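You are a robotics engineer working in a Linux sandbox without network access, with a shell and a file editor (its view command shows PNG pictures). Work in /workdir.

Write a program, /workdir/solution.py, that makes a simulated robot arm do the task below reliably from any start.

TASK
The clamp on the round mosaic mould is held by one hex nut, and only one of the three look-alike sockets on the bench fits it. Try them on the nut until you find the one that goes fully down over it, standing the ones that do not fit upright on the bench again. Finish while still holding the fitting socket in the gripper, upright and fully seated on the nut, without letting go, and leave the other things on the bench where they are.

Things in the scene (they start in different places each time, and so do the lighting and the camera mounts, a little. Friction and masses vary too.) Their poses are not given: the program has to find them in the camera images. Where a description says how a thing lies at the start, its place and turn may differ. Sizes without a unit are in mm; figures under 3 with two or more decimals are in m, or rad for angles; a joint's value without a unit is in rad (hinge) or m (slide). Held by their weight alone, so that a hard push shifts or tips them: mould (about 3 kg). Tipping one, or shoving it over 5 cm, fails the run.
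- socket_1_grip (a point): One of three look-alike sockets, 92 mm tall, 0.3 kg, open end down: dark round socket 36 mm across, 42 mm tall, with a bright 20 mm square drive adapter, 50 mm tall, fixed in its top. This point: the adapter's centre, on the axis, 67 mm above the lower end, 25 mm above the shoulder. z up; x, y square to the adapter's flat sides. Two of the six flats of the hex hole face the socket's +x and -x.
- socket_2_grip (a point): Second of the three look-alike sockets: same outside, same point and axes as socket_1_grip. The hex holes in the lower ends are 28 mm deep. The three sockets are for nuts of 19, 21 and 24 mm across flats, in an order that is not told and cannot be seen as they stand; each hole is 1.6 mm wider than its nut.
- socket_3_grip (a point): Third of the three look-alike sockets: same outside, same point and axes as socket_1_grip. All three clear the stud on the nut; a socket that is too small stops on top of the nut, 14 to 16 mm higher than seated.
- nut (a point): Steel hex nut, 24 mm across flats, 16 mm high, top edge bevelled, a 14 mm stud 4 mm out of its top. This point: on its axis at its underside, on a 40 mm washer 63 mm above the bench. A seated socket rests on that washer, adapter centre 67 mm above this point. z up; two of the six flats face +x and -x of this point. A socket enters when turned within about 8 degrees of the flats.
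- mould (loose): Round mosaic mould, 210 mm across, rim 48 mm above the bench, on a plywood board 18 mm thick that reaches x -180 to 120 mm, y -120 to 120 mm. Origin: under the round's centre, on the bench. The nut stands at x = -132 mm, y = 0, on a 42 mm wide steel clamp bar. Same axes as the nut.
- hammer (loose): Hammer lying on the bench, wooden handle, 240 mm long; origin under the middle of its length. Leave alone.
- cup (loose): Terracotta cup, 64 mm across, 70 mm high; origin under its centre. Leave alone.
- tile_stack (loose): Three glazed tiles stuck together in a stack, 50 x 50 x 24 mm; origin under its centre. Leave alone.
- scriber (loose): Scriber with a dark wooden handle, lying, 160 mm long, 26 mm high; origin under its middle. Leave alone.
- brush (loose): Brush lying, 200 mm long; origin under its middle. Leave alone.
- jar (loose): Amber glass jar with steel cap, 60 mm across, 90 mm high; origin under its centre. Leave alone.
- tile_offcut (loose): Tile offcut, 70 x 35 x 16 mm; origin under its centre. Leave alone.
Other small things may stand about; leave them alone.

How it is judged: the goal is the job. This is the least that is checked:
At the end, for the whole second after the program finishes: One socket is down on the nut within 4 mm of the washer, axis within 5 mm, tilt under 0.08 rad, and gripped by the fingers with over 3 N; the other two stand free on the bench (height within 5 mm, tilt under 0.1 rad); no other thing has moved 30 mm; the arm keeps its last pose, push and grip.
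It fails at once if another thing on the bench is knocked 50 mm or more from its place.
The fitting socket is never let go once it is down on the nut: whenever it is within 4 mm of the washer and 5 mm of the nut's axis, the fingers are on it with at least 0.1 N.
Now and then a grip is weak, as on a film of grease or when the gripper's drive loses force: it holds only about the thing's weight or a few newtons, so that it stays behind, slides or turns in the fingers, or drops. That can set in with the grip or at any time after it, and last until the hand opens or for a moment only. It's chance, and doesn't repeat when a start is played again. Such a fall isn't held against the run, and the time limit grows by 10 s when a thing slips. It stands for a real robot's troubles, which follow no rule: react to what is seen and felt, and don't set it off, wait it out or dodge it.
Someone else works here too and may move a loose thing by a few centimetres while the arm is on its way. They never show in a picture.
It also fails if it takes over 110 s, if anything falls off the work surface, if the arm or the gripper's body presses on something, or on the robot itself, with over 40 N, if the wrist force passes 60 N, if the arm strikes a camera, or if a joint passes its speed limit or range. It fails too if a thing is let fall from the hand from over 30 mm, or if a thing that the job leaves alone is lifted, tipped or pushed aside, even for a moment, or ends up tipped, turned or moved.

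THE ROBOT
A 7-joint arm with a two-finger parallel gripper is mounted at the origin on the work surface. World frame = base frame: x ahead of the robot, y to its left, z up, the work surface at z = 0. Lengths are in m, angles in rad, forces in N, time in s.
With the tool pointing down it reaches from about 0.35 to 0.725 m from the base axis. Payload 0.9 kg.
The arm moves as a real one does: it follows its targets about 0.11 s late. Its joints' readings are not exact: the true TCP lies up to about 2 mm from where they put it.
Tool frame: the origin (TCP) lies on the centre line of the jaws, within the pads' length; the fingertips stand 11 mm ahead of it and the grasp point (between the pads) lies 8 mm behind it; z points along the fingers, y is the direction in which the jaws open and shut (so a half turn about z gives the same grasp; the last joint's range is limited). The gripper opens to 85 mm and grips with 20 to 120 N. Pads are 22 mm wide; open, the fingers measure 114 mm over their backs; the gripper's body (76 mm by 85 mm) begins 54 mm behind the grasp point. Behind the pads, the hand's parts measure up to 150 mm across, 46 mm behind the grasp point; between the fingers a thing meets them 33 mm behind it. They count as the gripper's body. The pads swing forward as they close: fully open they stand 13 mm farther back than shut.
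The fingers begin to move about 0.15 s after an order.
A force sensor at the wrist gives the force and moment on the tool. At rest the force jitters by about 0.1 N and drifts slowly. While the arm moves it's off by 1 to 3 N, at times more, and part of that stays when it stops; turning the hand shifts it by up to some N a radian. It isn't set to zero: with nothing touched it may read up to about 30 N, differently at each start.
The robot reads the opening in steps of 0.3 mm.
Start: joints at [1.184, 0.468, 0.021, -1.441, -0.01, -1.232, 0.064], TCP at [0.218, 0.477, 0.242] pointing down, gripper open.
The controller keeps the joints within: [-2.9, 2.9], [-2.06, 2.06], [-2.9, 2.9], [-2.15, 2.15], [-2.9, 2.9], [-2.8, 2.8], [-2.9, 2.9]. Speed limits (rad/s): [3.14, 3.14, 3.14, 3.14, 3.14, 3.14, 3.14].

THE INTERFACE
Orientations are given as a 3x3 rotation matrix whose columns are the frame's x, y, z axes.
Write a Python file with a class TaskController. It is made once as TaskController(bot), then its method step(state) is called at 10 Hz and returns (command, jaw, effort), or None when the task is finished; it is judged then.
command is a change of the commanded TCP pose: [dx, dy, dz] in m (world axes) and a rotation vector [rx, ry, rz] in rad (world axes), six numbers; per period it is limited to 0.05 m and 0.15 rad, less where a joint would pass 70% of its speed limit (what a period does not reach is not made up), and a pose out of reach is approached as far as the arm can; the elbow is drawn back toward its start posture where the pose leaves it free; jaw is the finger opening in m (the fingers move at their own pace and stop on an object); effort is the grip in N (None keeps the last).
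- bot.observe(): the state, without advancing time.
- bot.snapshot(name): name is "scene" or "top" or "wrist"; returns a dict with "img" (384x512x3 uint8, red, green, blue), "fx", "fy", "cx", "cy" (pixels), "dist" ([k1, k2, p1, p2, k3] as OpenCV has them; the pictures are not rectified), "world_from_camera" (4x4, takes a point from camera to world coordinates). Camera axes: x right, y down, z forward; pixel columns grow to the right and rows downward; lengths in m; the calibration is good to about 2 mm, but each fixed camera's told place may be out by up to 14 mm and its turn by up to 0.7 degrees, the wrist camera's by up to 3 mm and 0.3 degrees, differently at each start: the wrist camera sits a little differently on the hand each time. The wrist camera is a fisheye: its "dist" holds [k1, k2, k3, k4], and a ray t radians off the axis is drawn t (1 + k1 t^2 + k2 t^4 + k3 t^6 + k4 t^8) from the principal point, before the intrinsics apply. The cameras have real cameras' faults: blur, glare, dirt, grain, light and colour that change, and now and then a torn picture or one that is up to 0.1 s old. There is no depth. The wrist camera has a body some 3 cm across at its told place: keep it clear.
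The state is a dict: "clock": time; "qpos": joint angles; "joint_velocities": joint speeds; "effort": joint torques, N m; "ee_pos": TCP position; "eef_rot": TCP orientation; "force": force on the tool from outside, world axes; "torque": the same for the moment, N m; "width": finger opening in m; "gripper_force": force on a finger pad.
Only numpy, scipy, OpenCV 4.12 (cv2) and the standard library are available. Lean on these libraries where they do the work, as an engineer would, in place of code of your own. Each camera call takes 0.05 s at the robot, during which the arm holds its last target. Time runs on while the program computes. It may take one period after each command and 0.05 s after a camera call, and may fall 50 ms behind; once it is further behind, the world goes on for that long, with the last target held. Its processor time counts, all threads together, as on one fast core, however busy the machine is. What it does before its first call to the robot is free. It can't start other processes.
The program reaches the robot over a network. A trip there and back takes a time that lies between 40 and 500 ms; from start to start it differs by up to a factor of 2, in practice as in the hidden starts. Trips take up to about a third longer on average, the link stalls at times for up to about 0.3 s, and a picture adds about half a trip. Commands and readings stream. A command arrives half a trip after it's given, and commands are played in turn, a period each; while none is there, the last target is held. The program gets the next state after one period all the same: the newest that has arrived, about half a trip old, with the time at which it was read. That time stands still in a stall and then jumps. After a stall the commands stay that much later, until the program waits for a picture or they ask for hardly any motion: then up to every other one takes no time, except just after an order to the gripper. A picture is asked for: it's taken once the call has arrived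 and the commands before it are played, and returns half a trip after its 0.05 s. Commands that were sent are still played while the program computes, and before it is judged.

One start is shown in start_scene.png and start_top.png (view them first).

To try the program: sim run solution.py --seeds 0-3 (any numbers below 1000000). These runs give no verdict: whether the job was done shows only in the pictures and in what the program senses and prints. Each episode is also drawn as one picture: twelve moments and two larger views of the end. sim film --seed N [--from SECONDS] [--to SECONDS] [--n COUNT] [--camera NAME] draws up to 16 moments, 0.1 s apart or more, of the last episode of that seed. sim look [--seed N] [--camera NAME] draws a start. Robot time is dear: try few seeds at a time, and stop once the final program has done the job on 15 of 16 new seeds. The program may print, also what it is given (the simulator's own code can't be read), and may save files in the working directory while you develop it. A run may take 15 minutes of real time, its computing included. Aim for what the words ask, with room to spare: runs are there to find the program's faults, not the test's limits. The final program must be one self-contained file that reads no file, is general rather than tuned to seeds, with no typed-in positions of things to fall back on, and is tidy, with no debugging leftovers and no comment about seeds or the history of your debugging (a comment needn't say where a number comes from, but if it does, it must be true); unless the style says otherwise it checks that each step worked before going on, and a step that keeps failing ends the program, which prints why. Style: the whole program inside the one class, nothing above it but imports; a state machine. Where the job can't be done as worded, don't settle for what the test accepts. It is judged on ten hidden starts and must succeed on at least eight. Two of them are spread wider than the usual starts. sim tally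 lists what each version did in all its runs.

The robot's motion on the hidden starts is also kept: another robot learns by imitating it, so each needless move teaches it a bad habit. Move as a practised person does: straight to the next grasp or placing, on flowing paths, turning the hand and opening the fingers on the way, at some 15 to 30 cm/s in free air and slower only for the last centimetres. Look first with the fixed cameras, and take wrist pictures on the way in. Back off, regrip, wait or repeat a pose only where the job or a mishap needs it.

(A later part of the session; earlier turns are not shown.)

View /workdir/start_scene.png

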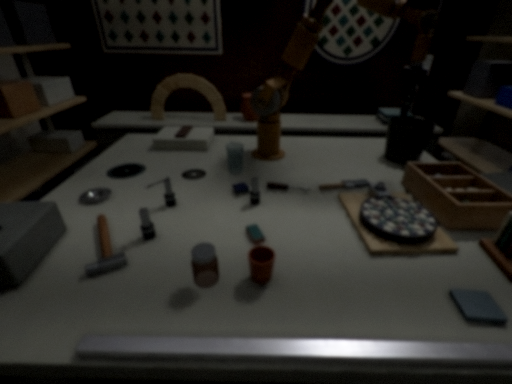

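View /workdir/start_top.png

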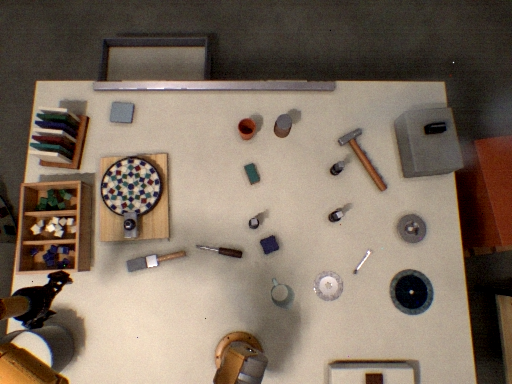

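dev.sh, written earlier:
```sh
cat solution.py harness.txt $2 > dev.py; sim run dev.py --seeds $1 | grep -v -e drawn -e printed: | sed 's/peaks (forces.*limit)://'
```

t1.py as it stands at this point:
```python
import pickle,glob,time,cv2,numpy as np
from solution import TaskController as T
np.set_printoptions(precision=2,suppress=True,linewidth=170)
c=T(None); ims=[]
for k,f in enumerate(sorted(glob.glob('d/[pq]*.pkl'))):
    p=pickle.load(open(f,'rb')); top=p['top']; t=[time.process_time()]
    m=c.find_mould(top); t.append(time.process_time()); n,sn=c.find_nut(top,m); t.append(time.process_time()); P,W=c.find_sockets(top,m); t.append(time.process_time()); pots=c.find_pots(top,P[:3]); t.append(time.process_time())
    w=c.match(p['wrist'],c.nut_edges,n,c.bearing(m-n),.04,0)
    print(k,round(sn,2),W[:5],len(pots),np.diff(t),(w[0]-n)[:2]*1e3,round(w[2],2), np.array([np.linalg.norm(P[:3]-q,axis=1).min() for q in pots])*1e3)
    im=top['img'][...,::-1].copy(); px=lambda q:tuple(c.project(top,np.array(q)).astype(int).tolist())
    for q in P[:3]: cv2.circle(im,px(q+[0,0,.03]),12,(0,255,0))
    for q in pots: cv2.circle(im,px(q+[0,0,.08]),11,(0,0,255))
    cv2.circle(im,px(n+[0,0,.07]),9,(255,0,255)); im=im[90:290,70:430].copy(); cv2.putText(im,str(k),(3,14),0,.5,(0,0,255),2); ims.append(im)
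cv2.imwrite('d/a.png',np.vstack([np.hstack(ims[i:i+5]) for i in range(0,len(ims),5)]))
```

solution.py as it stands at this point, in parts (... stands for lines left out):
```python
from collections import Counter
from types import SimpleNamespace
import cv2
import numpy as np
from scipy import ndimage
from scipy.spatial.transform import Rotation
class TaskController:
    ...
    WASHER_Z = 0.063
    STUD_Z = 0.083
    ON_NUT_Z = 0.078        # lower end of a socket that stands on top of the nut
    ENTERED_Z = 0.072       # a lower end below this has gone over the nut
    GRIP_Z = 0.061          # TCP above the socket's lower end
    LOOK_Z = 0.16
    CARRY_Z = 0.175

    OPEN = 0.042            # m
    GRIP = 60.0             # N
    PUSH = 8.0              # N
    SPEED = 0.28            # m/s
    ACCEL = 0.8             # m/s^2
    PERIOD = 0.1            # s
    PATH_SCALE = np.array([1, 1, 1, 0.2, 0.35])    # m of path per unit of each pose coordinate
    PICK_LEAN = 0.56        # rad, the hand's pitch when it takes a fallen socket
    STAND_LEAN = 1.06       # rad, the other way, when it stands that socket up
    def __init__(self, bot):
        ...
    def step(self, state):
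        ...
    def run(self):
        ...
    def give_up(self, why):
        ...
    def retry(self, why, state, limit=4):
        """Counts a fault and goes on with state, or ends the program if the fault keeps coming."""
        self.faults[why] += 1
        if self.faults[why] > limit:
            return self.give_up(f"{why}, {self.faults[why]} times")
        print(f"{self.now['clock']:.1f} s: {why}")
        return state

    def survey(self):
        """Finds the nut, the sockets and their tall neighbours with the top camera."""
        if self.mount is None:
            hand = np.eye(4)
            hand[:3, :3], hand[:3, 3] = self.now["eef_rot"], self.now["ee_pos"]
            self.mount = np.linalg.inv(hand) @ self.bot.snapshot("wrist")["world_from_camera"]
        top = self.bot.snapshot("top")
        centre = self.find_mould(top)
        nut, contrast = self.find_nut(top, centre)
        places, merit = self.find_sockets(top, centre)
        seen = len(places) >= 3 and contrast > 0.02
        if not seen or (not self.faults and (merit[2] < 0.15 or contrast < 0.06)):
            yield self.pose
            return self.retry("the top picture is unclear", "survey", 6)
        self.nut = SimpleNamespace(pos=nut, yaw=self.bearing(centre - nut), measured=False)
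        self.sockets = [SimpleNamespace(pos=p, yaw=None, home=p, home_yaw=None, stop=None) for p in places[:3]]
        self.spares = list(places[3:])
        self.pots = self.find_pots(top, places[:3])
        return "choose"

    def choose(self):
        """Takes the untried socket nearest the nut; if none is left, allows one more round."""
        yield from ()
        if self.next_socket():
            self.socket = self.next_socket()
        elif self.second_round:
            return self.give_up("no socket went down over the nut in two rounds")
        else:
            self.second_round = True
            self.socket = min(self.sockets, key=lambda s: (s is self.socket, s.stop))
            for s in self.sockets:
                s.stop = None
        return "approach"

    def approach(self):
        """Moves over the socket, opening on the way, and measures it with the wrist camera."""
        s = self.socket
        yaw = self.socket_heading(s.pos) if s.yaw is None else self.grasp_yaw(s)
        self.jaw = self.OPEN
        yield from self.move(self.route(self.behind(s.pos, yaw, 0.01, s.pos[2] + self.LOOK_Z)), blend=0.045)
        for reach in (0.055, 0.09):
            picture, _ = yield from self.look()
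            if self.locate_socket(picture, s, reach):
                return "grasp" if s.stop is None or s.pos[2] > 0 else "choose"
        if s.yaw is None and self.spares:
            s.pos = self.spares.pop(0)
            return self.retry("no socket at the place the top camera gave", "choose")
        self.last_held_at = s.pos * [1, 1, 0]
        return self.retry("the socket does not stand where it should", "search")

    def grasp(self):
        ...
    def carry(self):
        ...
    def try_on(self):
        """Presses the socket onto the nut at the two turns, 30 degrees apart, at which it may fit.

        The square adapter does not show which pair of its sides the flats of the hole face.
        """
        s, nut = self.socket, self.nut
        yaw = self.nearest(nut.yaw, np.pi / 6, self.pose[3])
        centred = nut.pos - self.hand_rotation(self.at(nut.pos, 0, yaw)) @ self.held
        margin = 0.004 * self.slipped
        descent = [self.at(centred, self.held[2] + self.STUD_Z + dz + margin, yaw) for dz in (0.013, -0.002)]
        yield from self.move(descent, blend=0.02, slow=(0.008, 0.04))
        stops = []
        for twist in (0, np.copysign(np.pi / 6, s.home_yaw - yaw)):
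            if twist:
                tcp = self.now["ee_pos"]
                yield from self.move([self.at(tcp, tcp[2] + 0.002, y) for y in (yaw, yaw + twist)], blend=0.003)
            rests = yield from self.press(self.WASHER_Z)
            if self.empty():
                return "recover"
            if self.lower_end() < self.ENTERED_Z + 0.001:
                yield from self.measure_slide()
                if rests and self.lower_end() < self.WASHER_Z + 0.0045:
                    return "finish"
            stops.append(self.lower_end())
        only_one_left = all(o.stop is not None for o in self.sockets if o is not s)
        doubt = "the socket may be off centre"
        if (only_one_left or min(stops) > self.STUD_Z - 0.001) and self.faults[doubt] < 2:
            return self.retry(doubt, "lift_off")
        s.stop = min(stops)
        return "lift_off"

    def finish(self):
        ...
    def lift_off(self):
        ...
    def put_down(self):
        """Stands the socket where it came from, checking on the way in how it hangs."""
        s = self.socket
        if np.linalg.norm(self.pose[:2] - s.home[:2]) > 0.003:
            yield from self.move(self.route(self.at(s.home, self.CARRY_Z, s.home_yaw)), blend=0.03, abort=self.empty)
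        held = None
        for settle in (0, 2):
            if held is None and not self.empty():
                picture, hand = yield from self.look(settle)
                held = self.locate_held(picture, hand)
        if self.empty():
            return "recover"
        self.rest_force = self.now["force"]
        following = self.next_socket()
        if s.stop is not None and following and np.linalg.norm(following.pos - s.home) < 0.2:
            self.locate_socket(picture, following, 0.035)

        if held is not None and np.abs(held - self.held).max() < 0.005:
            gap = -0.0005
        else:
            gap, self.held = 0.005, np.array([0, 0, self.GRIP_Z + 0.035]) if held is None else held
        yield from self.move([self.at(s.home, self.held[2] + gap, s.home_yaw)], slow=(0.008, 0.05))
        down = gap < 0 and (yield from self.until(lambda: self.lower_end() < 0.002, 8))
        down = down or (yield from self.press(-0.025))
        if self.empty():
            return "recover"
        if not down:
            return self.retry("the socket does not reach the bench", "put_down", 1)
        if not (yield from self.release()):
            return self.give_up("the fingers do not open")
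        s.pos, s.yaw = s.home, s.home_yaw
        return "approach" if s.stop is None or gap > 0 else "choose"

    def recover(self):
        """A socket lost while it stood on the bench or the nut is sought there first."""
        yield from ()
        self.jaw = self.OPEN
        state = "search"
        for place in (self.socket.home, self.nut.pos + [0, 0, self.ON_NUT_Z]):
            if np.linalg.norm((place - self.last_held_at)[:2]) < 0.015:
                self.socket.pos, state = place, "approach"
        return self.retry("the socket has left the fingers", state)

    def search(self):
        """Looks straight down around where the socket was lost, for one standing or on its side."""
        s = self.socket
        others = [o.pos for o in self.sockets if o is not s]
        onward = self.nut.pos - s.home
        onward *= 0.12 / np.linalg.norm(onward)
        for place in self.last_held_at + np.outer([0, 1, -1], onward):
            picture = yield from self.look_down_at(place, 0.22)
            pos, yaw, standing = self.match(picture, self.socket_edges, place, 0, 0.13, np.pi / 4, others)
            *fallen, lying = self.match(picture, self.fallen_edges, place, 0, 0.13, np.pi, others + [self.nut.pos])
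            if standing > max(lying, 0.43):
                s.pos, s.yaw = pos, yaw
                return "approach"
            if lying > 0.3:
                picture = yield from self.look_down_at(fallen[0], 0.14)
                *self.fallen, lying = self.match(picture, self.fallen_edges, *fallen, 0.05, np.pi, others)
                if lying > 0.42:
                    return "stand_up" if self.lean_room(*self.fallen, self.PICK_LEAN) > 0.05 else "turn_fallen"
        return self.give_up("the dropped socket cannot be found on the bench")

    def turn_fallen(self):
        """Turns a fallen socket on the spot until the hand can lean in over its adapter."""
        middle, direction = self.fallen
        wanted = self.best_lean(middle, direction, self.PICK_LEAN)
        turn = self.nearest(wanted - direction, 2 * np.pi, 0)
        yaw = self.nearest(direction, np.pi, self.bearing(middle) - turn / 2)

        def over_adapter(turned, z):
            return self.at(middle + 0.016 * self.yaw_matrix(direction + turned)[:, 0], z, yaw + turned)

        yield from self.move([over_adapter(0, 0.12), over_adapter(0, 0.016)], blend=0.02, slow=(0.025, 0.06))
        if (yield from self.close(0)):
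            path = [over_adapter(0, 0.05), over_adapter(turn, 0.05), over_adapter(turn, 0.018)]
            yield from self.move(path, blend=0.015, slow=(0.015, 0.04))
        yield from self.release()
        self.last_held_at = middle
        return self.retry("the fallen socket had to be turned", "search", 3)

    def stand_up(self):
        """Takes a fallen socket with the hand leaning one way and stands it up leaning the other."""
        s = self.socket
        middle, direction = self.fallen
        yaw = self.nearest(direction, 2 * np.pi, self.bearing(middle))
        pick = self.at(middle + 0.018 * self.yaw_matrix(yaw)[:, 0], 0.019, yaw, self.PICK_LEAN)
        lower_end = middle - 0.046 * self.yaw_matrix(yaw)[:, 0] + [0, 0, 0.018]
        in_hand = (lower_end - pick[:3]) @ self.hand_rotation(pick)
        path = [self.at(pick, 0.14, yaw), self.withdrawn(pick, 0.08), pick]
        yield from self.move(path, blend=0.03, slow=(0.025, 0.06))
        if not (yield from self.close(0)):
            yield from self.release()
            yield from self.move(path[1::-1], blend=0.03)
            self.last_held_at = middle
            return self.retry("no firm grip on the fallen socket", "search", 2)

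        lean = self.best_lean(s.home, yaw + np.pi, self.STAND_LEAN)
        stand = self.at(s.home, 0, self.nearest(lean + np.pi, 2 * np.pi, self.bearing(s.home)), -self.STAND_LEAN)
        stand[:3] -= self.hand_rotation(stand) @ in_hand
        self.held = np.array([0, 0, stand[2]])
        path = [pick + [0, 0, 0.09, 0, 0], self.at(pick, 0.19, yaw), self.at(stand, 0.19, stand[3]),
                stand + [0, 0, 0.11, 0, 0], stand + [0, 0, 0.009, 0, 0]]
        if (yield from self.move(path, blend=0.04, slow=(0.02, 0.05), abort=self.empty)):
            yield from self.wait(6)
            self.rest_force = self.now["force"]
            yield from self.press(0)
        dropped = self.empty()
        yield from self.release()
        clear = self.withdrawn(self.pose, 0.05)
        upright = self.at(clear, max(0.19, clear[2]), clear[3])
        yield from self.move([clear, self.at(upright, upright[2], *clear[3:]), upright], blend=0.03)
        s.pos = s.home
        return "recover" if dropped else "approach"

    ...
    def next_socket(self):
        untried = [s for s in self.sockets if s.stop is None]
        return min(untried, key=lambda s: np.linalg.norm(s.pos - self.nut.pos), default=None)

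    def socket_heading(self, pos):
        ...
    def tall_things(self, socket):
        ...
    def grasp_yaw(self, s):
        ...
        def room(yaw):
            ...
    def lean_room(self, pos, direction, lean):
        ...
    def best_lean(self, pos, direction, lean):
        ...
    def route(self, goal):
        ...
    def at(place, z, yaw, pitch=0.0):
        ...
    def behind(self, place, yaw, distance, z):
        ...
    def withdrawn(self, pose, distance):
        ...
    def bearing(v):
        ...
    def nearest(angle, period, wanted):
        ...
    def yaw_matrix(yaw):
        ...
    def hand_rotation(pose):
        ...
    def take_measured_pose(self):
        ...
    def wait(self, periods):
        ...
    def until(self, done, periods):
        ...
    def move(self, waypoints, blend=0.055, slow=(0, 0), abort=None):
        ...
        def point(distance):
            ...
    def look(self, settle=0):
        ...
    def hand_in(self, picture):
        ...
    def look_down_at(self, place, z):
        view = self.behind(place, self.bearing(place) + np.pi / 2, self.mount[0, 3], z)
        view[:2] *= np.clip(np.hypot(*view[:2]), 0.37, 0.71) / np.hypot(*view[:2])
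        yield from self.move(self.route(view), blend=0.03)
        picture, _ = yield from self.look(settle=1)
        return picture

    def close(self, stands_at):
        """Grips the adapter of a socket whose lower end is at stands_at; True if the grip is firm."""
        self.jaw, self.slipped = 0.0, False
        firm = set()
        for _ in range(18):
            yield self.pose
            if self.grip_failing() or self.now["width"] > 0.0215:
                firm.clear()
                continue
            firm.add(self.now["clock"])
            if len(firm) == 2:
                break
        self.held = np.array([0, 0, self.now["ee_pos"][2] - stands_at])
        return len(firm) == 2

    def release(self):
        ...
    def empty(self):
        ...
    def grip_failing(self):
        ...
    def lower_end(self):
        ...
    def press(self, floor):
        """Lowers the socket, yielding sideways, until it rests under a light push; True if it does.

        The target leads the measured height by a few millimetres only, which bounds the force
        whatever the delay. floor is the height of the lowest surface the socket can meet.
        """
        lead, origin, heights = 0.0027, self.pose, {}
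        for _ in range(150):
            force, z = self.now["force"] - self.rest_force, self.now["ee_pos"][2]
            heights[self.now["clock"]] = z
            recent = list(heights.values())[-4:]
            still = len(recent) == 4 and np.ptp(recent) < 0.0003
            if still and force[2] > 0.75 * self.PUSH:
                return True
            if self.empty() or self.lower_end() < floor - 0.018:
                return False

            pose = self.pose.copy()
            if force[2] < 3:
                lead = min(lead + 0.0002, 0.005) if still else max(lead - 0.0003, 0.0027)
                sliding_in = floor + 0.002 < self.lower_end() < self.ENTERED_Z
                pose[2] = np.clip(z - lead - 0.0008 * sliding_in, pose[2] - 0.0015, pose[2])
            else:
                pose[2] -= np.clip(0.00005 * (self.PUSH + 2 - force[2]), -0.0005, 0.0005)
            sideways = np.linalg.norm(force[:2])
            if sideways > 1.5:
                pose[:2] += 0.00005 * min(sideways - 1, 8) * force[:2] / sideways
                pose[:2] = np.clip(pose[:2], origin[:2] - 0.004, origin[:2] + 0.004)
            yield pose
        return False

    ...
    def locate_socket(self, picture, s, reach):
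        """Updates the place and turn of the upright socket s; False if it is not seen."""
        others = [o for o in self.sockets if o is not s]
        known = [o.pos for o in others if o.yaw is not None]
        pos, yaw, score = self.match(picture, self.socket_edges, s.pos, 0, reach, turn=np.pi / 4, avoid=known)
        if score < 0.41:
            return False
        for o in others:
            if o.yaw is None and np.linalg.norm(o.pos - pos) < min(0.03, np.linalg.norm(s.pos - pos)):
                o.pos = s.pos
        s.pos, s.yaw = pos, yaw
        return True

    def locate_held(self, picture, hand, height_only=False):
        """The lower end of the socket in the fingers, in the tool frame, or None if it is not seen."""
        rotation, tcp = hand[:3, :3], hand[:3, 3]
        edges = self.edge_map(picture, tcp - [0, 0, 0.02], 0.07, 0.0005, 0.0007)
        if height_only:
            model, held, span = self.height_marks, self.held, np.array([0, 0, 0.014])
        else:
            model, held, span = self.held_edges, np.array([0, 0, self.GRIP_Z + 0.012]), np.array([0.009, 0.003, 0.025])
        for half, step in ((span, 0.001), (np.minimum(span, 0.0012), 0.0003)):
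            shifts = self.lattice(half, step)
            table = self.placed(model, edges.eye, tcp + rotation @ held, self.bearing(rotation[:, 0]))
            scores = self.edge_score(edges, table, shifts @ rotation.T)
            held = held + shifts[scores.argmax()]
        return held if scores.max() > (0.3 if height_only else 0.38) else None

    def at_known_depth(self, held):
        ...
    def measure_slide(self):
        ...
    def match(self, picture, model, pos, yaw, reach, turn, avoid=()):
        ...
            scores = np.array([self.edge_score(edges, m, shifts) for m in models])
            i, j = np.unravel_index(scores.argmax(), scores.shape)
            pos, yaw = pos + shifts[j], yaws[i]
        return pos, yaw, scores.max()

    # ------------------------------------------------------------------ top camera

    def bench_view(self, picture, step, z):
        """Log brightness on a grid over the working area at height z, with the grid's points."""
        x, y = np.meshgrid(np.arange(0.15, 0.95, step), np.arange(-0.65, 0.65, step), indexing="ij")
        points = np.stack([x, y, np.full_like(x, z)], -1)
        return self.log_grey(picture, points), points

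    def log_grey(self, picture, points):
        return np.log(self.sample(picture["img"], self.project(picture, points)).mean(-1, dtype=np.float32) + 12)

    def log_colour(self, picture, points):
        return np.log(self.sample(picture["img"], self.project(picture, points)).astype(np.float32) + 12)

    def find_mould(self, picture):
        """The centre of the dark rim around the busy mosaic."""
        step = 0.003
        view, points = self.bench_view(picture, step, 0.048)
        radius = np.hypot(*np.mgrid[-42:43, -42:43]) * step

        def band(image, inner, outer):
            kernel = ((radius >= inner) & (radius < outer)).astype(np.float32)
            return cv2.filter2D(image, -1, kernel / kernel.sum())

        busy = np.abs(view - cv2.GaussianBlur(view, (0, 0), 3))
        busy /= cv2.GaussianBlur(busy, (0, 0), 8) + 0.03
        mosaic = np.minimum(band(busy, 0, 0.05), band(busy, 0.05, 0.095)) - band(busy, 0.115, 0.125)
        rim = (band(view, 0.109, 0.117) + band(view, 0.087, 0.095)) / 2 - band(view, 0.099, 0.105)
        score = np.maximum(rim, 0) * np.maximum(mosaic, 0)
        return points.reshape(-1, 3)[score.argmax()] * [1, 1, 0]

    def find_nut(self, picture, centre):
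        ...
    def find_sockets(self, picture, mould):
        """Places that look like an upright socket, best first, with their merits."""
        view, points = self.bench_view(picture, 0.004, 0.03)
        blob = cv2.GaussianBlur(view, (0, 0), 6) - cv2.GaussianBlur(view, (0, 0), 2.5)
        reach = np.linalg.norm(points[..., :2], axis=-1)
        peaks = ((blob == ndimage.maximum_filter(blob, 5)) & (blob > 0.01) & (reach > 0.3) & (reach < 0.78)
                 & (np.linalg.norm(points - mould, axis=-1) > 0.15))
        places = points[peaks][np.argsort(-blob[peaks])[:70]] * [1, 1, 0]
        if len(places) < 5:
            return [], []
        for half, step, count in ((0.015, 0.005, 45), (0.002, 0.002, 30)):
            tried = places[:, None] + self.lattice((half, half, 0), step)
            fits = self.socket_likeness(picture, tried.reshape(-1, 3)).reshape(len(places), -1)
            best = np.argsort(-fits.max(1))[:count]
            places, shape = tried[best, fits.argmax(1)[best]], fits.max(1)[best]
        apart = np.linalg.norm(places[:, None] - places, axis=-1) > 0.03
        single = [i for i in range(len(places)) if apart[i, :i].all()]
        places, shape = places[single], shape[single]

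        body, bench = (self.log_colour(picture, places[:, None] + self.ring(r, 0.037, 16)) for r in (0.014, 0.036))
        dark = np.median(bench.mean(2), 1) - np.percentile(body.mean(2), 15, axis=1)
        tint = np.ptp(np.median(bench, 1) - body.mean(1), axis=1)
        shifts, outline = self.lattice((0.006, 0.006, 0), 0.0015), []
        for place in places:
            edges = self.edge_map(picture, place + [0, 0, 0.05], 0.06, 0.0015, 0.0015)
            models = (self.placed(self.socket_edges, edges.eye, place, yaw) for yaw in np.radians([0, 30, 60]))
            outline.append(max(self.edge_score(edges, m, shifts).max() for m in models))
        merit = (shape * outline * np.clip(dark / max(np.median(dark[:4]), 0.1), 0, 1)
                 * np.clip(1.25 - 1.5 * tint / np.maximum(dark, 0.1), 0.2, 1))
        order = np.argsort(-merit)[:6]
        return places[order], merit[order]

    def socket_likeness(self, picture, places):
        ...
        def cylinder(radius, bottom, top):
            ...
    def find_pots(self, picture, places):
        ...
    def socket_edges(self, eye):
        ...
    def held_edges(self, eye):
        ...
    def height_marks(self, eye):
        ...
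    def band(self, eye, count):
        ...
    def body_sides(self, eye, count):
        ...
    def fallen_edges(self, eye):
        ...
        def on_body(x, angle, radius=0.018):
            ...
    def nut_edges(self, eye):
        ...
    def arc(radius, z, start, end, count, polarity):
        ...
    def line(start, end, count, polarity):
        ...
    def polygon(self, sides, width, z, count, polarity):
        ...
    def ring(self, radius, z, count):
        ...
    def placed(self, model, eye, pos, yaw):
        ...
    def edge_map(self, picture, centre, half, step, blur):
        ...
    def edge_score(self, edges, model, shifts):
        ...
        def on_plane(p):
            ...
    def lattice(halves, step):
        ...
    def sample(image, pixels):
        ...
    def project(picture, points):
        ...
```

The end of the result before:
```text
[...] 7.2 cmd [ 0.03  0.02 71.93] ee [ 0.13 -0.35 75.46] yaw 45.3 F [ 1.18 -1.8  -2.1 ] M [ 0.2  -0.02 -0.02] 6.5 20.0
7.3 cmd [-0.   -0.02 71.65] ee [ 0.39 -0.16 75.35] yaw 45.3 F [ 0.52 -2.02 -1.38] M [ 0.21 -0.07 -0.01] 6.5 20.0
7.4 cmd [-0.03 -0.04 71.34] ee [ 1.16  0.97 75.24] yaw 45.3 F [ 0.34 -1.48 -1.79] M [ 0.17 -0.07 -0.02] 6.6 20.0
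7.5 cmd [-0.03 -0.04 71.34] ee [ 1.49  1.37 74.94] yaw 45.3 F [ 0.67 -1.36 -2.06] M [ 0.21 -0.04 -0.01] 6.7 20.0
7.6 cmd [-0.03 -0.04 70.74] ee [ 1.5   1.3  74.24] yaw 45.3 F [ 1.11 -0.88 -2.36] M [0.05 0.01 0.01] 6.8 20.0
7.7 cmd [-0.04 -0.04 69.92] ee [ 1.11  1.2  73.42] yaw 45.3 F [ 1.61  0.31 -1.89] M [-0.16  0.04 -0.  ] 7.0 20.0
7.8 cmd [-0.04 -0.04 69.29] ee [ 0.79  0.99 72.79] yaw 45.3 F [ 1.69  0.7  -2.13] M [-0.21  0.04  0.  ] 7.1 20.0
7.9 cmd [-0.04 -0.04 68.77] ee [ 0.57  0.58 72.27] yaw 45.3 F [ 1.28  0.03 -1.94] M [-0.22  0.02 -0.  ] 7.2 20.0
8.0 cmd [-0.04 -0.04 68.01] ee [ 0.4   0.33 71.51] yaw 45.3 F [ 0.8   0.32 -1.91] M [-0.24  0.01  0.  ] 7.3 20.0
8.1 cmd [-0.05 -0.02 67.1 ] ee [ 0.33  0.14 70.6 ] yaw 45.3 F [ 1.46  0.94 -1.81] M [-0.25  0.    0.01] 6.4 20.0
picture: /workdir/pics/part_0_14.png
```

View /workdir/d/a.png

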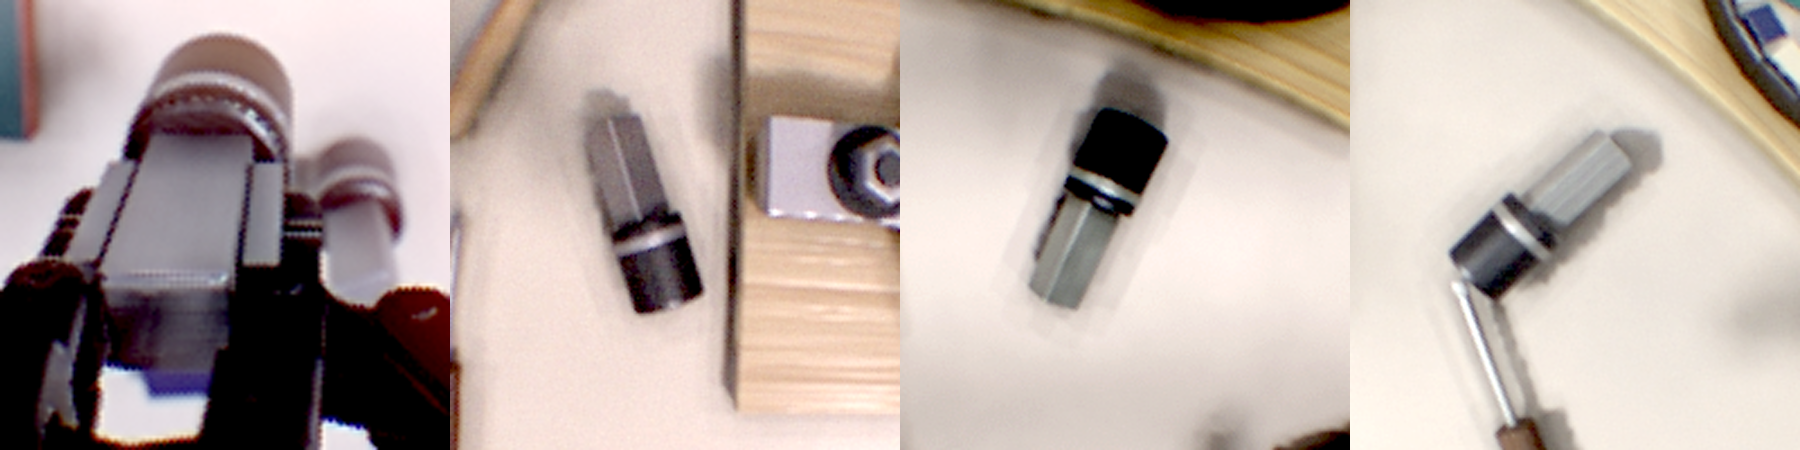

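```bash
cd /workdir; python3 - <<'E'
s=open('solution.py').read()
def rep(a,b):
    global s
    assert s.count(a)==1,a
    s=s.replace(a,b)
def between(a,b,new):
    global s
    i=s.index(a); j=s.index(b,i); s=s[:i]+new+s[j:]
rep('''    def close(self, stands_at):
        """Grips the adapter of a socket whose lower end is at stands_at; True if the grip is firm."""''','''    def close(self, stands_at=0.0, widest=0.0215):
        """Grips the adapter of a socket whose lower end is at stands_at; True if the grip is firm."""''')
rep('self.now["width"] > 0.0215:','self.now["width"] > widest:')
rep("if (yield from self.close(0)):","if (yield from self.close(widest=self.ACROSS_CORNERS)):")
rep("if not (yield from self.close(0)):","if not (yield from self.close(widest=self.ACROSS_CORNERS)):")
rep('''    GRIP = 60.0 ''','''    ACROSS_CORNERS = 0.029  # m, the most the adapter can measure between the fingers
    GRIP = 60.0 ''')
rep('''        self.jaw = self.OPEN
        yield self.pose
        return (yield from self.until(lambda: self.now["width"] > 0.024, 20))''','''        self.jaw = self.OPEN
        loose = min(self.now["width"] + 0.004, self.ACROSS_CORNERS)
        return (yield from self.until(lambda: self.now["width"] > loose and self.now["gripper_force"] < 3, 20))''')
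rep('''            if still and force[2] > 0.75 * self.PUSH:
                return True
            if self.empty() or self.lower_end() < floor - 0.018:
                return False
''','''            if self.empty():
                return False
            if (still and force[2] > 0.75 * self.PUSH) or self.lower_end() < floor - 0.005:
                return True
''')
rep('''floor is the height of the lowest surface the socket can meet.
''','''floor is the height of the lowest surface the socket can meet; if the
        hand goes on well past that, the socket rests there and slides in the fingers.
''')
between("        if held is not None and np.abs(held - self.held).max() < 0.005:","        if self.empty():\n            return \"recover\"\n        if not down",'''        as_gripped = held is not None and np.abs(held - self.held).max() < 0.005
        if as_gripped:
            hang, floor = self.held[2], 0.0
        else:
            hang = self.GRIP_Z + 0.035 if held is None else max(held[2], self.held[2])
            floor = (self.held[2] if held is None else held[2]) - hang
        self.held = np.array([0, 0, hang])
        yield from self.move([self.at(s.home, hang + (-0.0005 if as_gripped else 0.005), s.home_yaw)], slow=(0.008, 0.05))
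        down = as_gripped and (yield from self.until(lambda: self.lower_end() < 0.002, 8))
        down = down or (yield from self.press(floor))
''')
rep('''return "approach" if s.stop is None or gap > 0 else "choose"''','''return "choose" if as_gripped and s.stop is not None else "approach"''')
rep('''            scores = self.edge_score(edges, table, shifts @ rotation.T)
            held = held + shifts[scores.argmax()]
''','''            scores = self.edge_score(edges, table, shifts @ rotation.T)
            unlikely = np.abs(held[2] + shifts[:, 2] - self.held[2]) > 0.004
            held = held + shifts[np.argmax(scores - 0.1 * unlikely * (step == 0.001))]
''')
rep('''    def find_mould(self, picture):
        """The centre of the dark rim around the busy mosaic."""
        step = 0.003
        view, points = self.bench_view(picture, step, 0.048)
''','''    def find_mould(self, picture, around, half):
        """The centre of the dark rim around the busy mosaic, within half of around, and its score."""
        step = 0.003
        view, points = self.bench_view(picture, around, np.add(half, 0.13), step, 0.048)
''')
rep('''        score = np.maximum(rim, 0) * np.maximum(mosaic, 0)
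        return points.reshape(-1, 3)[score.argmax()] * [1, 1, 0]''','''        score = np.maximum(rim, 0) * np.maximum(mosaic, 0) * (np.abs(points[..., :2] - around[:2]) < half).all(-1)
        return points.reshape(-1, 3)[score.argmax()] * [1, 1, 0], score.max()''')
between("    def bench_view","    def log_grey",'''    def bench_view(self, picture, around, half, step, z):
        """Log brightness on a level grid at height z, with the grid's points."""
        x, y = np.meshgrid(*(np.arange(c - h, c + h, step) for c, h in zip(around, half)), indexing="ij")
        points = np.stack([x, y, np.full_like(x, z)], -1)
        return self.log_grey(picture, points), points

''')
rep("self.bench_view(picture, 0.004, 0.03)","self.bench_view(picture, *self.WORK_AREA, 0.004, 0.03)")
rep('''    OPEN = 0.042 ''','''    WORK_AREA = (0.52, 0.0), (0.33, 0.6)    # centre and half sizes of the searched part of the bench, m

    OPEN = 0.042 ''')
rep("centre = self.find_mould(top)","centre, _ = self.find_mould(top, *self.WORK_AREA)")
open('solution.py','w').write(s)
E
cat > t7.py <<'E'
import pickle,glob,time,cv2,numpy as np
from solution import TaskController as T
np.set_printoptions(precision=1,suppress=True,linewidth=170)
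c=T(None)
for f in sorted(glob.glob('d/r_*.pkl'))+sorted(glob.glob('d/[pq]*.pkl')):
    D=pickle.load(open(f,'rb')); w,top=(D['pics'][:2] if 'pics' in D else (D['wrist'],D['top']))
    m,s=c.find_mould(top,*c.WORK_AREA); m2,s2=c.find_mould(w,m,(.04,.04)); n,_=c.find_nut(top,m); tr=''
    for p in [p for p in D.get('pics',[]) if p['tag']=='carry'][:1]: tr=(c.match(p,c.nut_edges,n,c.bearing(m-n),.05,.13)[0]-n)*1e3
    print(f,round(s,2),round(s2,2),(m2-m)[:2]*1e3,tr,np.round(c.find_sockets(top,m)[1][2:4],2).tolist())
E
python3 t7.py
```

```text
d/r_04112.pkl 0.24 0.03 [-11.   4.] [ -3.8 -10.9   0. ] [0.32, 0.09]
d/r_04315.pkl 0.1 0.06 [-17. -11.] [-11.5 -16.4   0. ] [0.27, 0.11]
d/r_05861.pkl 0.22 0.06 [1. 1.] [-2.2 -2.7  0. ] [0.33, 0.11]
d/r_07069.pkl 0.3 0.14 [-2. -5.]  [0.31, 0.09]
d/r_11370.pkl 0.25 0.04 [-5. -8.]  [0.23, 0.08]
d/r_13773.pkl 0.14 0.14 [16.  1.]  [0.09, 0.08]
d/p00.pkl 0.19 0.16 [ 13. -20.]  [0.3, 0.08]
d/p01.pkl 0.17 0.07 [-23.  10.]  [0.34, 0.1]
d/p02.pkl 0.22 0.05 [-11.  -8.]  [0.28, 0.05]
d/p03.pkl 0.17 0.11 [ 4. 10.]  [0.22, 0.05]
d/p04.pkl 0.27 0.06 [10.  4.]  [0.22, 0.06]
d/p05.pkl 0.15 0.18 [1. 4.]  [0.25, 0.07]
d/p06.pkl 0.29 0.09 [7. 4.]  [0.25, 0.06]
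d/p07.pkl 0.21 0.04 [7. 1.]  [0.24, 0.06]
d/p08.pkl 0.35 0.08 [-11.   7.]  [0.19, 0.1]
d/p09.pkl 0.17 0.04 [-8. -8.]  [0.37, 0.08]
d/p10.pkl 0.09 0.14 [16.  1.]  [0.14, 0.12]
d/q010851.pkl 0.19 0.15 [1. 1.]  [0.37, 0.06]
d/q013528.pkl 0.28 0.05 [10. 13.]  [0.25, 0.09]
d/q033822.pkl 0.24 0.09 [19. 16.]  [0.3, 0.05]
d/q035568.pkl 0.27 0.04 [ 13. -11.]  [0.3, 0.05]
d/q039807.pkl 0.41 0.1 [13. 10.]  [0.29, 0.08]
d/q053248.pkl 0.26 0.04 [-8. 10.]  [0.24, 0.06]
d/q075022.pkl 0.09 0.09 [  1. -23.]  [0.27, 0.1]
d/q076431.pkl 0.13 0.08 [4. 7.]  [0.22, 0.06]
d/q079893.pkl 0.38 0.05 [ 4. 10.]  [0.27, 0.06]
d/q083406.pkl 0.19 0.03 [10. -5.]  [0.26, 0.08]
d/q086244.pkl 0.24 0.04 [-8.  4.]  [0.28, 0.08]
d/q094432.pkl 0.27 0.06 [4. 4.]  [0.33, 0.07]
d/q100043.pkl 0.29 0.07 [16. -8.]  [0.31, 0.07]
d/q102812.pkl 0.2 0.07 [-11.  16.]  [0.27, 0.07]
d/q105427.pkl 0.19 0.09 [-5. -2.]  [0.26, 0.07]
d/q112305.pkl 0.16 0.09 [ -8. -14.]  [0.24, 0.06]
d/q113209.pkl 0.17 0.04 [-11.  10.]  [0.24, 0.05]
d/q131067.pkl 0.18 0.05 [10.  1.]  [0.31, 0.06]
d/q134092.pkl 0.16 0.06 [-2. -2.]  [0.3, 0.05]
d/q145113.pkl 0.17 0.07 [ -8. -17.]  [0.28, 0.07]
d/q146327.pkl 0.26 0.02 [-17.  16.]  [0.19, 0.06]
d/q147678.pkl 0.19 0.05 [-2. 16.]  [0.23, 0.08]
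d/q165935.pkl 0.23 0.02 [  7. -11.]  [0.17, 0.06]
d/q190950.pkl 0.25 0.13 [-14.  -5.]  [0.24, 0.1]
d/q196285.pkl 0.23 0.12 [ 4. 10.]  [0.26, 0.06]
d/q213194.pkl 0.22 0.05 [-5. 13.]  [0.24, 0.08]
d/q218177.pkl 0.31 0.03 [-14.  -2.]  [0.27, 0.06]
d/q240110.pkl 0.2 0.01 [4. 7.]  [0.22, 0.05]
d/q269941.pkl 0.31 0.07 [ 1. 16.]  [0.26, 0.07]
```

```bash
cd /workdir; python3 - <<'E'
s=open('solution.py').read()
def rep(a,b):
    global s
    assert s.count(a)==1,a
    s=s.replace(a,b)
def between(a,b,new):
    global s
    i=s.index(a); j=s.index(b,i); s=s[:i]+new+s[j:]
between("    def survey","    def choose",'''    def survey(self):
        """Finds the nut, the sockets and their tall neighbours with the top camera.

        The mould, which the better calibrated wrist camera sees too, gives the top camera's offset.
        """
        wrist, top = self.bot.snapshot("wrist"), self.bot.snapshot("top")
        hand = np.eye(4)
        hand[:3, :3], hand[:3, 3] = self.now["eef_rot"], self.now["ee_pos"]
        self.mount = np.linalg.inv(hand) @ wrist["world_from_camera"]

        centre, _ = self.find_mould(top, *self.WORK_AREA)
        nut, contrast = self.find_nut(top, centre)
        places, merits = self.find_sockets(top, centre)
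        seen = len(places) >= 3 and contrast > 0.02
        if not seen or (not self.faults and (merits[2] < 0.12 or contrast < 0.06)):
            yield self.pose
            return self.retry("the top picture is unclear", "survey", 6)
        true_centre, score = self.find_mould(wrist, centre, (0.033, 0.033))
        offset = (true_centre - centre) * (score > 0.035)

        self.nut = SimpleNamespace(pos=nut + offset, yaw=self.bearing(centre - nut), measured=False)
        self.sockets = [SimpleNamespace(pos=p + offset, yaw=None, home=p + offset, home_yaw=None, stop=None, sure=m > 0.15)
                        for p, m in zip(places[:3], merits)]
        self.spares = list(places[3:] + offset)
        self.pots = [p + offset for p in self.find_pots(top, places[:3])]
        return "choose"

''')
rep("key=lambda s: np.linalg.norm(s.pos - self.nut.pos), default=None)","key=lambda s: (not s.sure, np.linalg.norm(s.pos - self.nut.pos)), default=None)")
rep("            s.pos = self.spares.pop(0)\n","            s.pos, s.sure = self.spares.pop(0), False\n")
rep("        s.pos, s.yaw = pos, yaw\n        return True","        s.pos, s.yaw, s.sure = pos, yaw, True\n        return True")
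open('solution.py','w').write(s)
E
cat > t8.py <<'E'
import pickle,glob,numpy as np,re
np.set_printoptions(precision=2,suppress=True,linewidth=170)
src=open('solution.py').read()
src=src.replace("        order = np.argsort(-merit)[:6]","        self.dbg=(places,shape,np.array(outline),dark,tint,merit)\n        order = np.argsort(-merit)[:6]")
exec(src); c=TaskController(None); A=[]
for f in sorted(glob.glob('d/r_*.pkl'))+sorted(glob.glob('d/[pq]*.pkl')):
    D=pickle.load(open(f,'rb')); top=(D['pics'][1] if 'pics' in D else D['top'])
    c.find_sockets(top,c.find_mould(top,*c.WORK_AREA)[0]); A.append(c.dbg)
    if '13773' in f or 'p10' in f or 'q165' in f or 'p08' in f:
        o=np.argsort(-c.dbg[-1])[:6]; print(f); print(np.c_[tuple(x[o] for x in c.dbg)])
for pd,po,t0,t1 in((1,1,1.25,1.5),(.5,1,1.25,1.5),(.5,2,1.25,1.5),(.5,1.5,1.3,2),(.7,1.5,1.3,2),(.3,2,1.3,2)):
    r=[];m3=[];m4=[]
    for P,sh,ol,dk,ti,m in A:
        w=sh*np.maximum(ol,0)**po*np.clip(dk/max(np.median(dk[:4]),.1),0,1)**pd*np.clip(t0-t1*ti/np.maximum(dk,.1),.2,1); o=np.argsort(-m); r.append(w[o[:3]].min()/w[o[3:]].max()); m3.append(w[o[:3]].min()); m4.append(w[o[3:]].max())
    print(pd,po,t0,np.sort(r)[:8],np.sort(m3)[:4],np.sort(m4)[-3:])
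E
python3 t8.py
```

```text
d/r_13773.pkl
[[ 0.57 -0.33  0.    0.85  0.48  0.78  0.08  0.41]
 [ 0.51 -0.07  0.    0.6   0.46  0.87  0.09  0.27]
 [ 0.73 -0.04  0.    0.69  0.3   0.77  0.42  0.09]
 [ 0.4  -0.22  0.    0.44  0.37  0.37  0.05  0.08]
 [ 0.58 -0.07  0.    0.45  0.24  0.49  0.17  0.05]
 [ 0.41 -0.6   0.    0.31  0.26  0.29  0.05  0.03]]
d/p08.pkl
[[ 0.52 -0.3   0.    0.71  0.5   1.94  0.36  0.34]
 [ 0.46 -0.02  0.    0.59  0.52  1.79  0.27  0.3 ]
 [ 0.35 -0.26  0.    0.58  0.43  1.44  0.2   0.19]
 [ 0.75 -0.03  0.    0.5   0.29  2.01  0.74  0.1 ]
 [ 0.37 -0.04  0.    0.26  0.35  1.75  0.8   0.05]
 [ 0.68 -0.08  0.    0.44  0.24  0.86  0.28  0.04]]
d/p10.pkl
[[ 0.57 -0.33  0.    0.73  0.47  0.78  0.08  0.35]
 [ 0.51 -0.08  0.    0.56  0.39  0.49  0.05  0.17]
 [ 0.4  -0.22  0.    0.57  0.47  0.34  0.06  0.14]
 [ 0.61 -0.06  0.    0.47  0.33  0.53  0.12  0.12]
 [ 0.73 -0.04  0.    0.62  0.25  0.99  0.32  0.12]
 [ 0.41 -0.6   0.    0.26  0.28  0.26  0.04  0.03]]
d/q165935.pkl
[[ 0.56 -0.06  0.    0.68  0.45  2.13  0.04  0.31]
 [ 0.56 -0.22  0.    0.67  0.42  1.74  0.08  0.28]
 [ 0.51 -0.16  0.    0.48  0.37  1.61  0.04  0.17]
 [ 0.37 -0.01  0.    0.26  0.25  1.87  0.47  0.06]
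 [ 0.42 -0.58  0.    0.44  0.26  0.81  0.02  0.06]
 [ 0.76 -0.03  0.    0.47  0.29  2.18  1.25  0.05]]
1 1 1.25 [1.08 1.22 1.94 2.38 2.4  2.58 2.93 2.93] [0.09 0.14 0.17 0.19] [0.11 0.11 0.12]
0.5 1 1.25 [0.75 1.49 2.2  2.21 2.43 2.49 2.5  2.52] [0.09 0.18 0.19 0.21] [0.11 0.11 0.13]
0.5 2 1.25 [0.6  1.76 2.78 2.92 3.37 3.63 3.71 3.96] [0.03 0.07 0.08 0.08] [0.04 0.04 0.04]
0.5 1.5 1.3 [0.32 1.74 2.62 2.9  3.35 3.38 3.63 3.69] [0.02 0.11 0.12 0.13] [0.06 0.07 0.07]
0.7 1.5 1.3 [0.37 1.72 2.94 3.01 3.21 3.56 3.69 3.72] [0.02 0.11 0.12 0.13] [0.06 0.06 0.07]
0.3 2 1.3 [0.25 1.93 2.73 3.02 3.74 4.03 4.3  4.31] [0.01 0.07 0.08 0.08] [0.04 0.04 0.05]
```

```bash
cd /workdir; python3 - <<'E'
s=open('solution.py').read()
def rep(a,b):
    global s
    assert s.count(a)==1,a
    s=s.replace(a,b)
rep('''(shape * outline * np.clip(dark / max(np.median(dark[:4]), 0.1), 0, 1)
                 * np.clip(1.25 - 1.5 * tint''','''(shape * np.square(outline) * np.sqrt(np.clip(dark / max(np.median(dark[:4]), 0.1), 0, 1))
                 * np.clip(1.3 - 2 * tint''')
rep("merits[2] < 0.12","merits[2] < 0.05"); rep("sure=m > 0.15","sure=m > 0.06")
open('solution.py','w').write(s)
E
rm d/r_*; bash dev.sh 11,12,14,16,17,18 drop.txt
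```

```text
seed 11: ran (49.39 s, 2.41 s of it while the program computed)
   {'wrist_N': 14.88, 'joint_speed': 0.4}
    1.0 s: the top picture is unclear
    8.2 s: the grip gave way
    8.6 s: the socket has left the fingers
    17.9 s: the fallen socket had to be turned
    47.9 s: the socket is seated and held
    13773 survey@0.0 survey@1.0 choose@1.0 
     approach@1.0 [soc 0.62 d8.3] grasp@5.1 carry@6.6 put_down@8.2 recover@8.6 search@8.6 [soc 0.31 d75.6] [fal 0.47 d114.6] [fal 0.60 d0.4] turn_fallen@12.1 search@17.9 [soc 0.37 d19.9] [fal 0.67 d2.4] [fal 0.69 d0.5] stand_up@22.1 <press True 0.9 1.7s F[-2. -1. 10.] d[0.2 0.7]> 
     approach@35.7 [soc 0.63 d4.9] grasp@36.9 carry@39.3 [nut 0.70 d6.8] [held [-4.   1.3  1.3]] try_on@42.4 <press True 63.0 4.2s F[-1.  1. 10.] d[-0.5 -0.1]> [held [-3.4  1.4  0.3]] finish@47.8
seed 12: ran (68.68 s, 1.87 s of it while the program computed)
   {'wrist_N': 23.15, 'joint_speed': 0.4}
    7.7 s: the grip gave way
    8.0 s: the socket has left the fingers
    67.2 s: the socket is seated and held
    07069 survey@0.0 choose@0.0 
     approach@0.0 [soc 0.58 d4.7] grasp@3.8 carry@5.9 put_down@7.7 recover@8.0 search@8.0 [soc 0.25 d52.8] [fal 0.59 d78.6] [fal 0.69 d1.7] stand_up@11.4 <press True 0.9 1.6s F[-1.  2. 10.] d[ 0.4 -0.2]> 
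     approach@25.1 [soc 0.69 d1.9] grasp@26.9 carry@28.6 [nut 0.68 d2.9] [held [ 1.3  0.3 -2. ]] try_on@31.1 <press True 78.7 1.3s F[-2. -1. 12.] d[0.8 0.6]> <press True 79.0 0.9s F[-1. -0.  8.] d[1.  1.1]> lift_off@35.0 put_down@35.0 [held [ 0.7  0.  -1.1]] [soc 0.76 d6.3] choose@39.0 
     approach@39.0 [soc 0.65 d1.9] grasp@40.9 carry@42.4 [nut 0.66 d0.3] [held [ 0.4  0.3 -2.9]] try_on@45.1 <press True 78.0 1.5s F[-3. -0. 15.] d[0.1 0.2]> <press True 78.3 0.8s F[-3. -2. 14.] d[0.7 0.9]> lift_off@49.1 put_down@49.1 [held [ 0.6  0.  -2.4]] [soc 0.31 d11.2] choose@53.4 
     approach@53.4 [soc 0.64 d6.9] grasp@55.2 carry@56.9 [nut 0.67 d0.0] [held [ 0.3  0.3 -3.2]] try_on@60.2 <press True 74.5 2.1s F[-2. -4.  7.] d[ 0.  -0.5]> <press True 62.9 2.8s F[-3. -0. 12.] d[ 0.3 -0.6]> [held [-1.1 -0.  -0.7]] finish@67.1
seed 14: ran (61.13 s, 2.29 s of it while the program computed)
   {'wrist_N': 13.92, 'joint_speed': 0.43}
    6.7 s: the grip gave way
    7.0 s: the socket has left the fingers
    16.1 s: the fallen socket had to be turned
    59.7 s: the socket is seated and held
    11370 survey@0.0 choose@0.0 
     approach@0.0 [soc 0.60 d13.1] grasp@3.8 carry@5.3 put_down@6.7 recover@7.0 search@7.0 [soc 0.23 d111.9] [fal 0.58 d122.9] [fal 0.70 d0.5] turn_fallen@10.4 search@16.1 [soc 0.31 d32.5] [fal 0.62 d4.8] [fal 0.64 d0.5] stand_up@21.5 <press True -2.6 2.1s F[-1. -2. 10.] d[0.2 0.5]> 
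     approach@34.4 [soc 0.69 d2.0] grasp@35.8 carry@37.8 [nut 0.69 d13.6] [held [-0.3  0.7 -2.6]] try_on@39.8 <press True 76.8 1.8s F[-5. -1. 13.] d[-0.1 -0.1]> <press True 78.4 0.4s F[-0. -2.  8.] d[ 0.1 -0.1]> lift_off@43.7 put_down@43.7 [held [-1.4  0.4 -0.4]] [soc 0.71 d12.0] choose@47.0 
     approach@47.0 [soc 0.74 d2.0] grasp@49.1 carry@50.7 [nut 0.66 d0.0] [held [-0.4  1.3 -0.9]] try_on@53.1 <press True 76.2 1.9s F[-3. -2. 12.] d[ 0.2 -0.3]> <press True 62.9 2.6s F[-3. -2. 12.] d[ 0.8 -0.2]> [held [-0.8  1.2  0. ]] finish@59.6
seed 16: stopped at 13.48 s: the force at the wrist passed 60 N (13.48 s, 1.18 s of it while the program computed)
   {'wrist_N': 65.99, 'joint_speed': 0.38}; upsets: ['socket_1 was moved 20 mm at 3.5 s']
    7.8 s: the grip gave way
    8.2 s: the socket has left the fingers
seed 17: stopped at 15.07 s: the force at the wrist passed 60 N (15.07 s, 1.27 s of it while the program computed)
   {'wrist_N': 61.0, 'joint_speed': 0.39}
    7.8 s: the grip gave way
    8.2 s: the socket has left the fingers
seed 18: ran (20.62 s, 1.21 s of it while the program computed)
   {'wrist_N': 15.93, 'joint_speed': 0.36}; upsets: ['socket_1 was moved 35 mm at 3.9 s']
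    6.8 s: the grip gave way
    7.1 s: the socket has left the fingers
    19.2 s: the socket is seated and held
    09828 survey@0.0 choose@0.0 
     approach@0.0 [soc 0.67 d14.4] grasp@4.0 carry@5.6 put_down@6.8 recover@7.1 search@7.1 [soc 0.67 d52.8] [fal 0.34 d63.9] 
     approach@8.5 [soc 0.74 d2.5] grasp@10.4 carry@11.9 [nut 0.67 d13.5] [held [ 0.3  1.3 -1.8]] try_on@14.2 <press True 63.1 3.7s F[-3. -2. 11.] d[0.4 0.3]> [held [-0.5  1.1 -1. ]] finish@19.1
6 run
```

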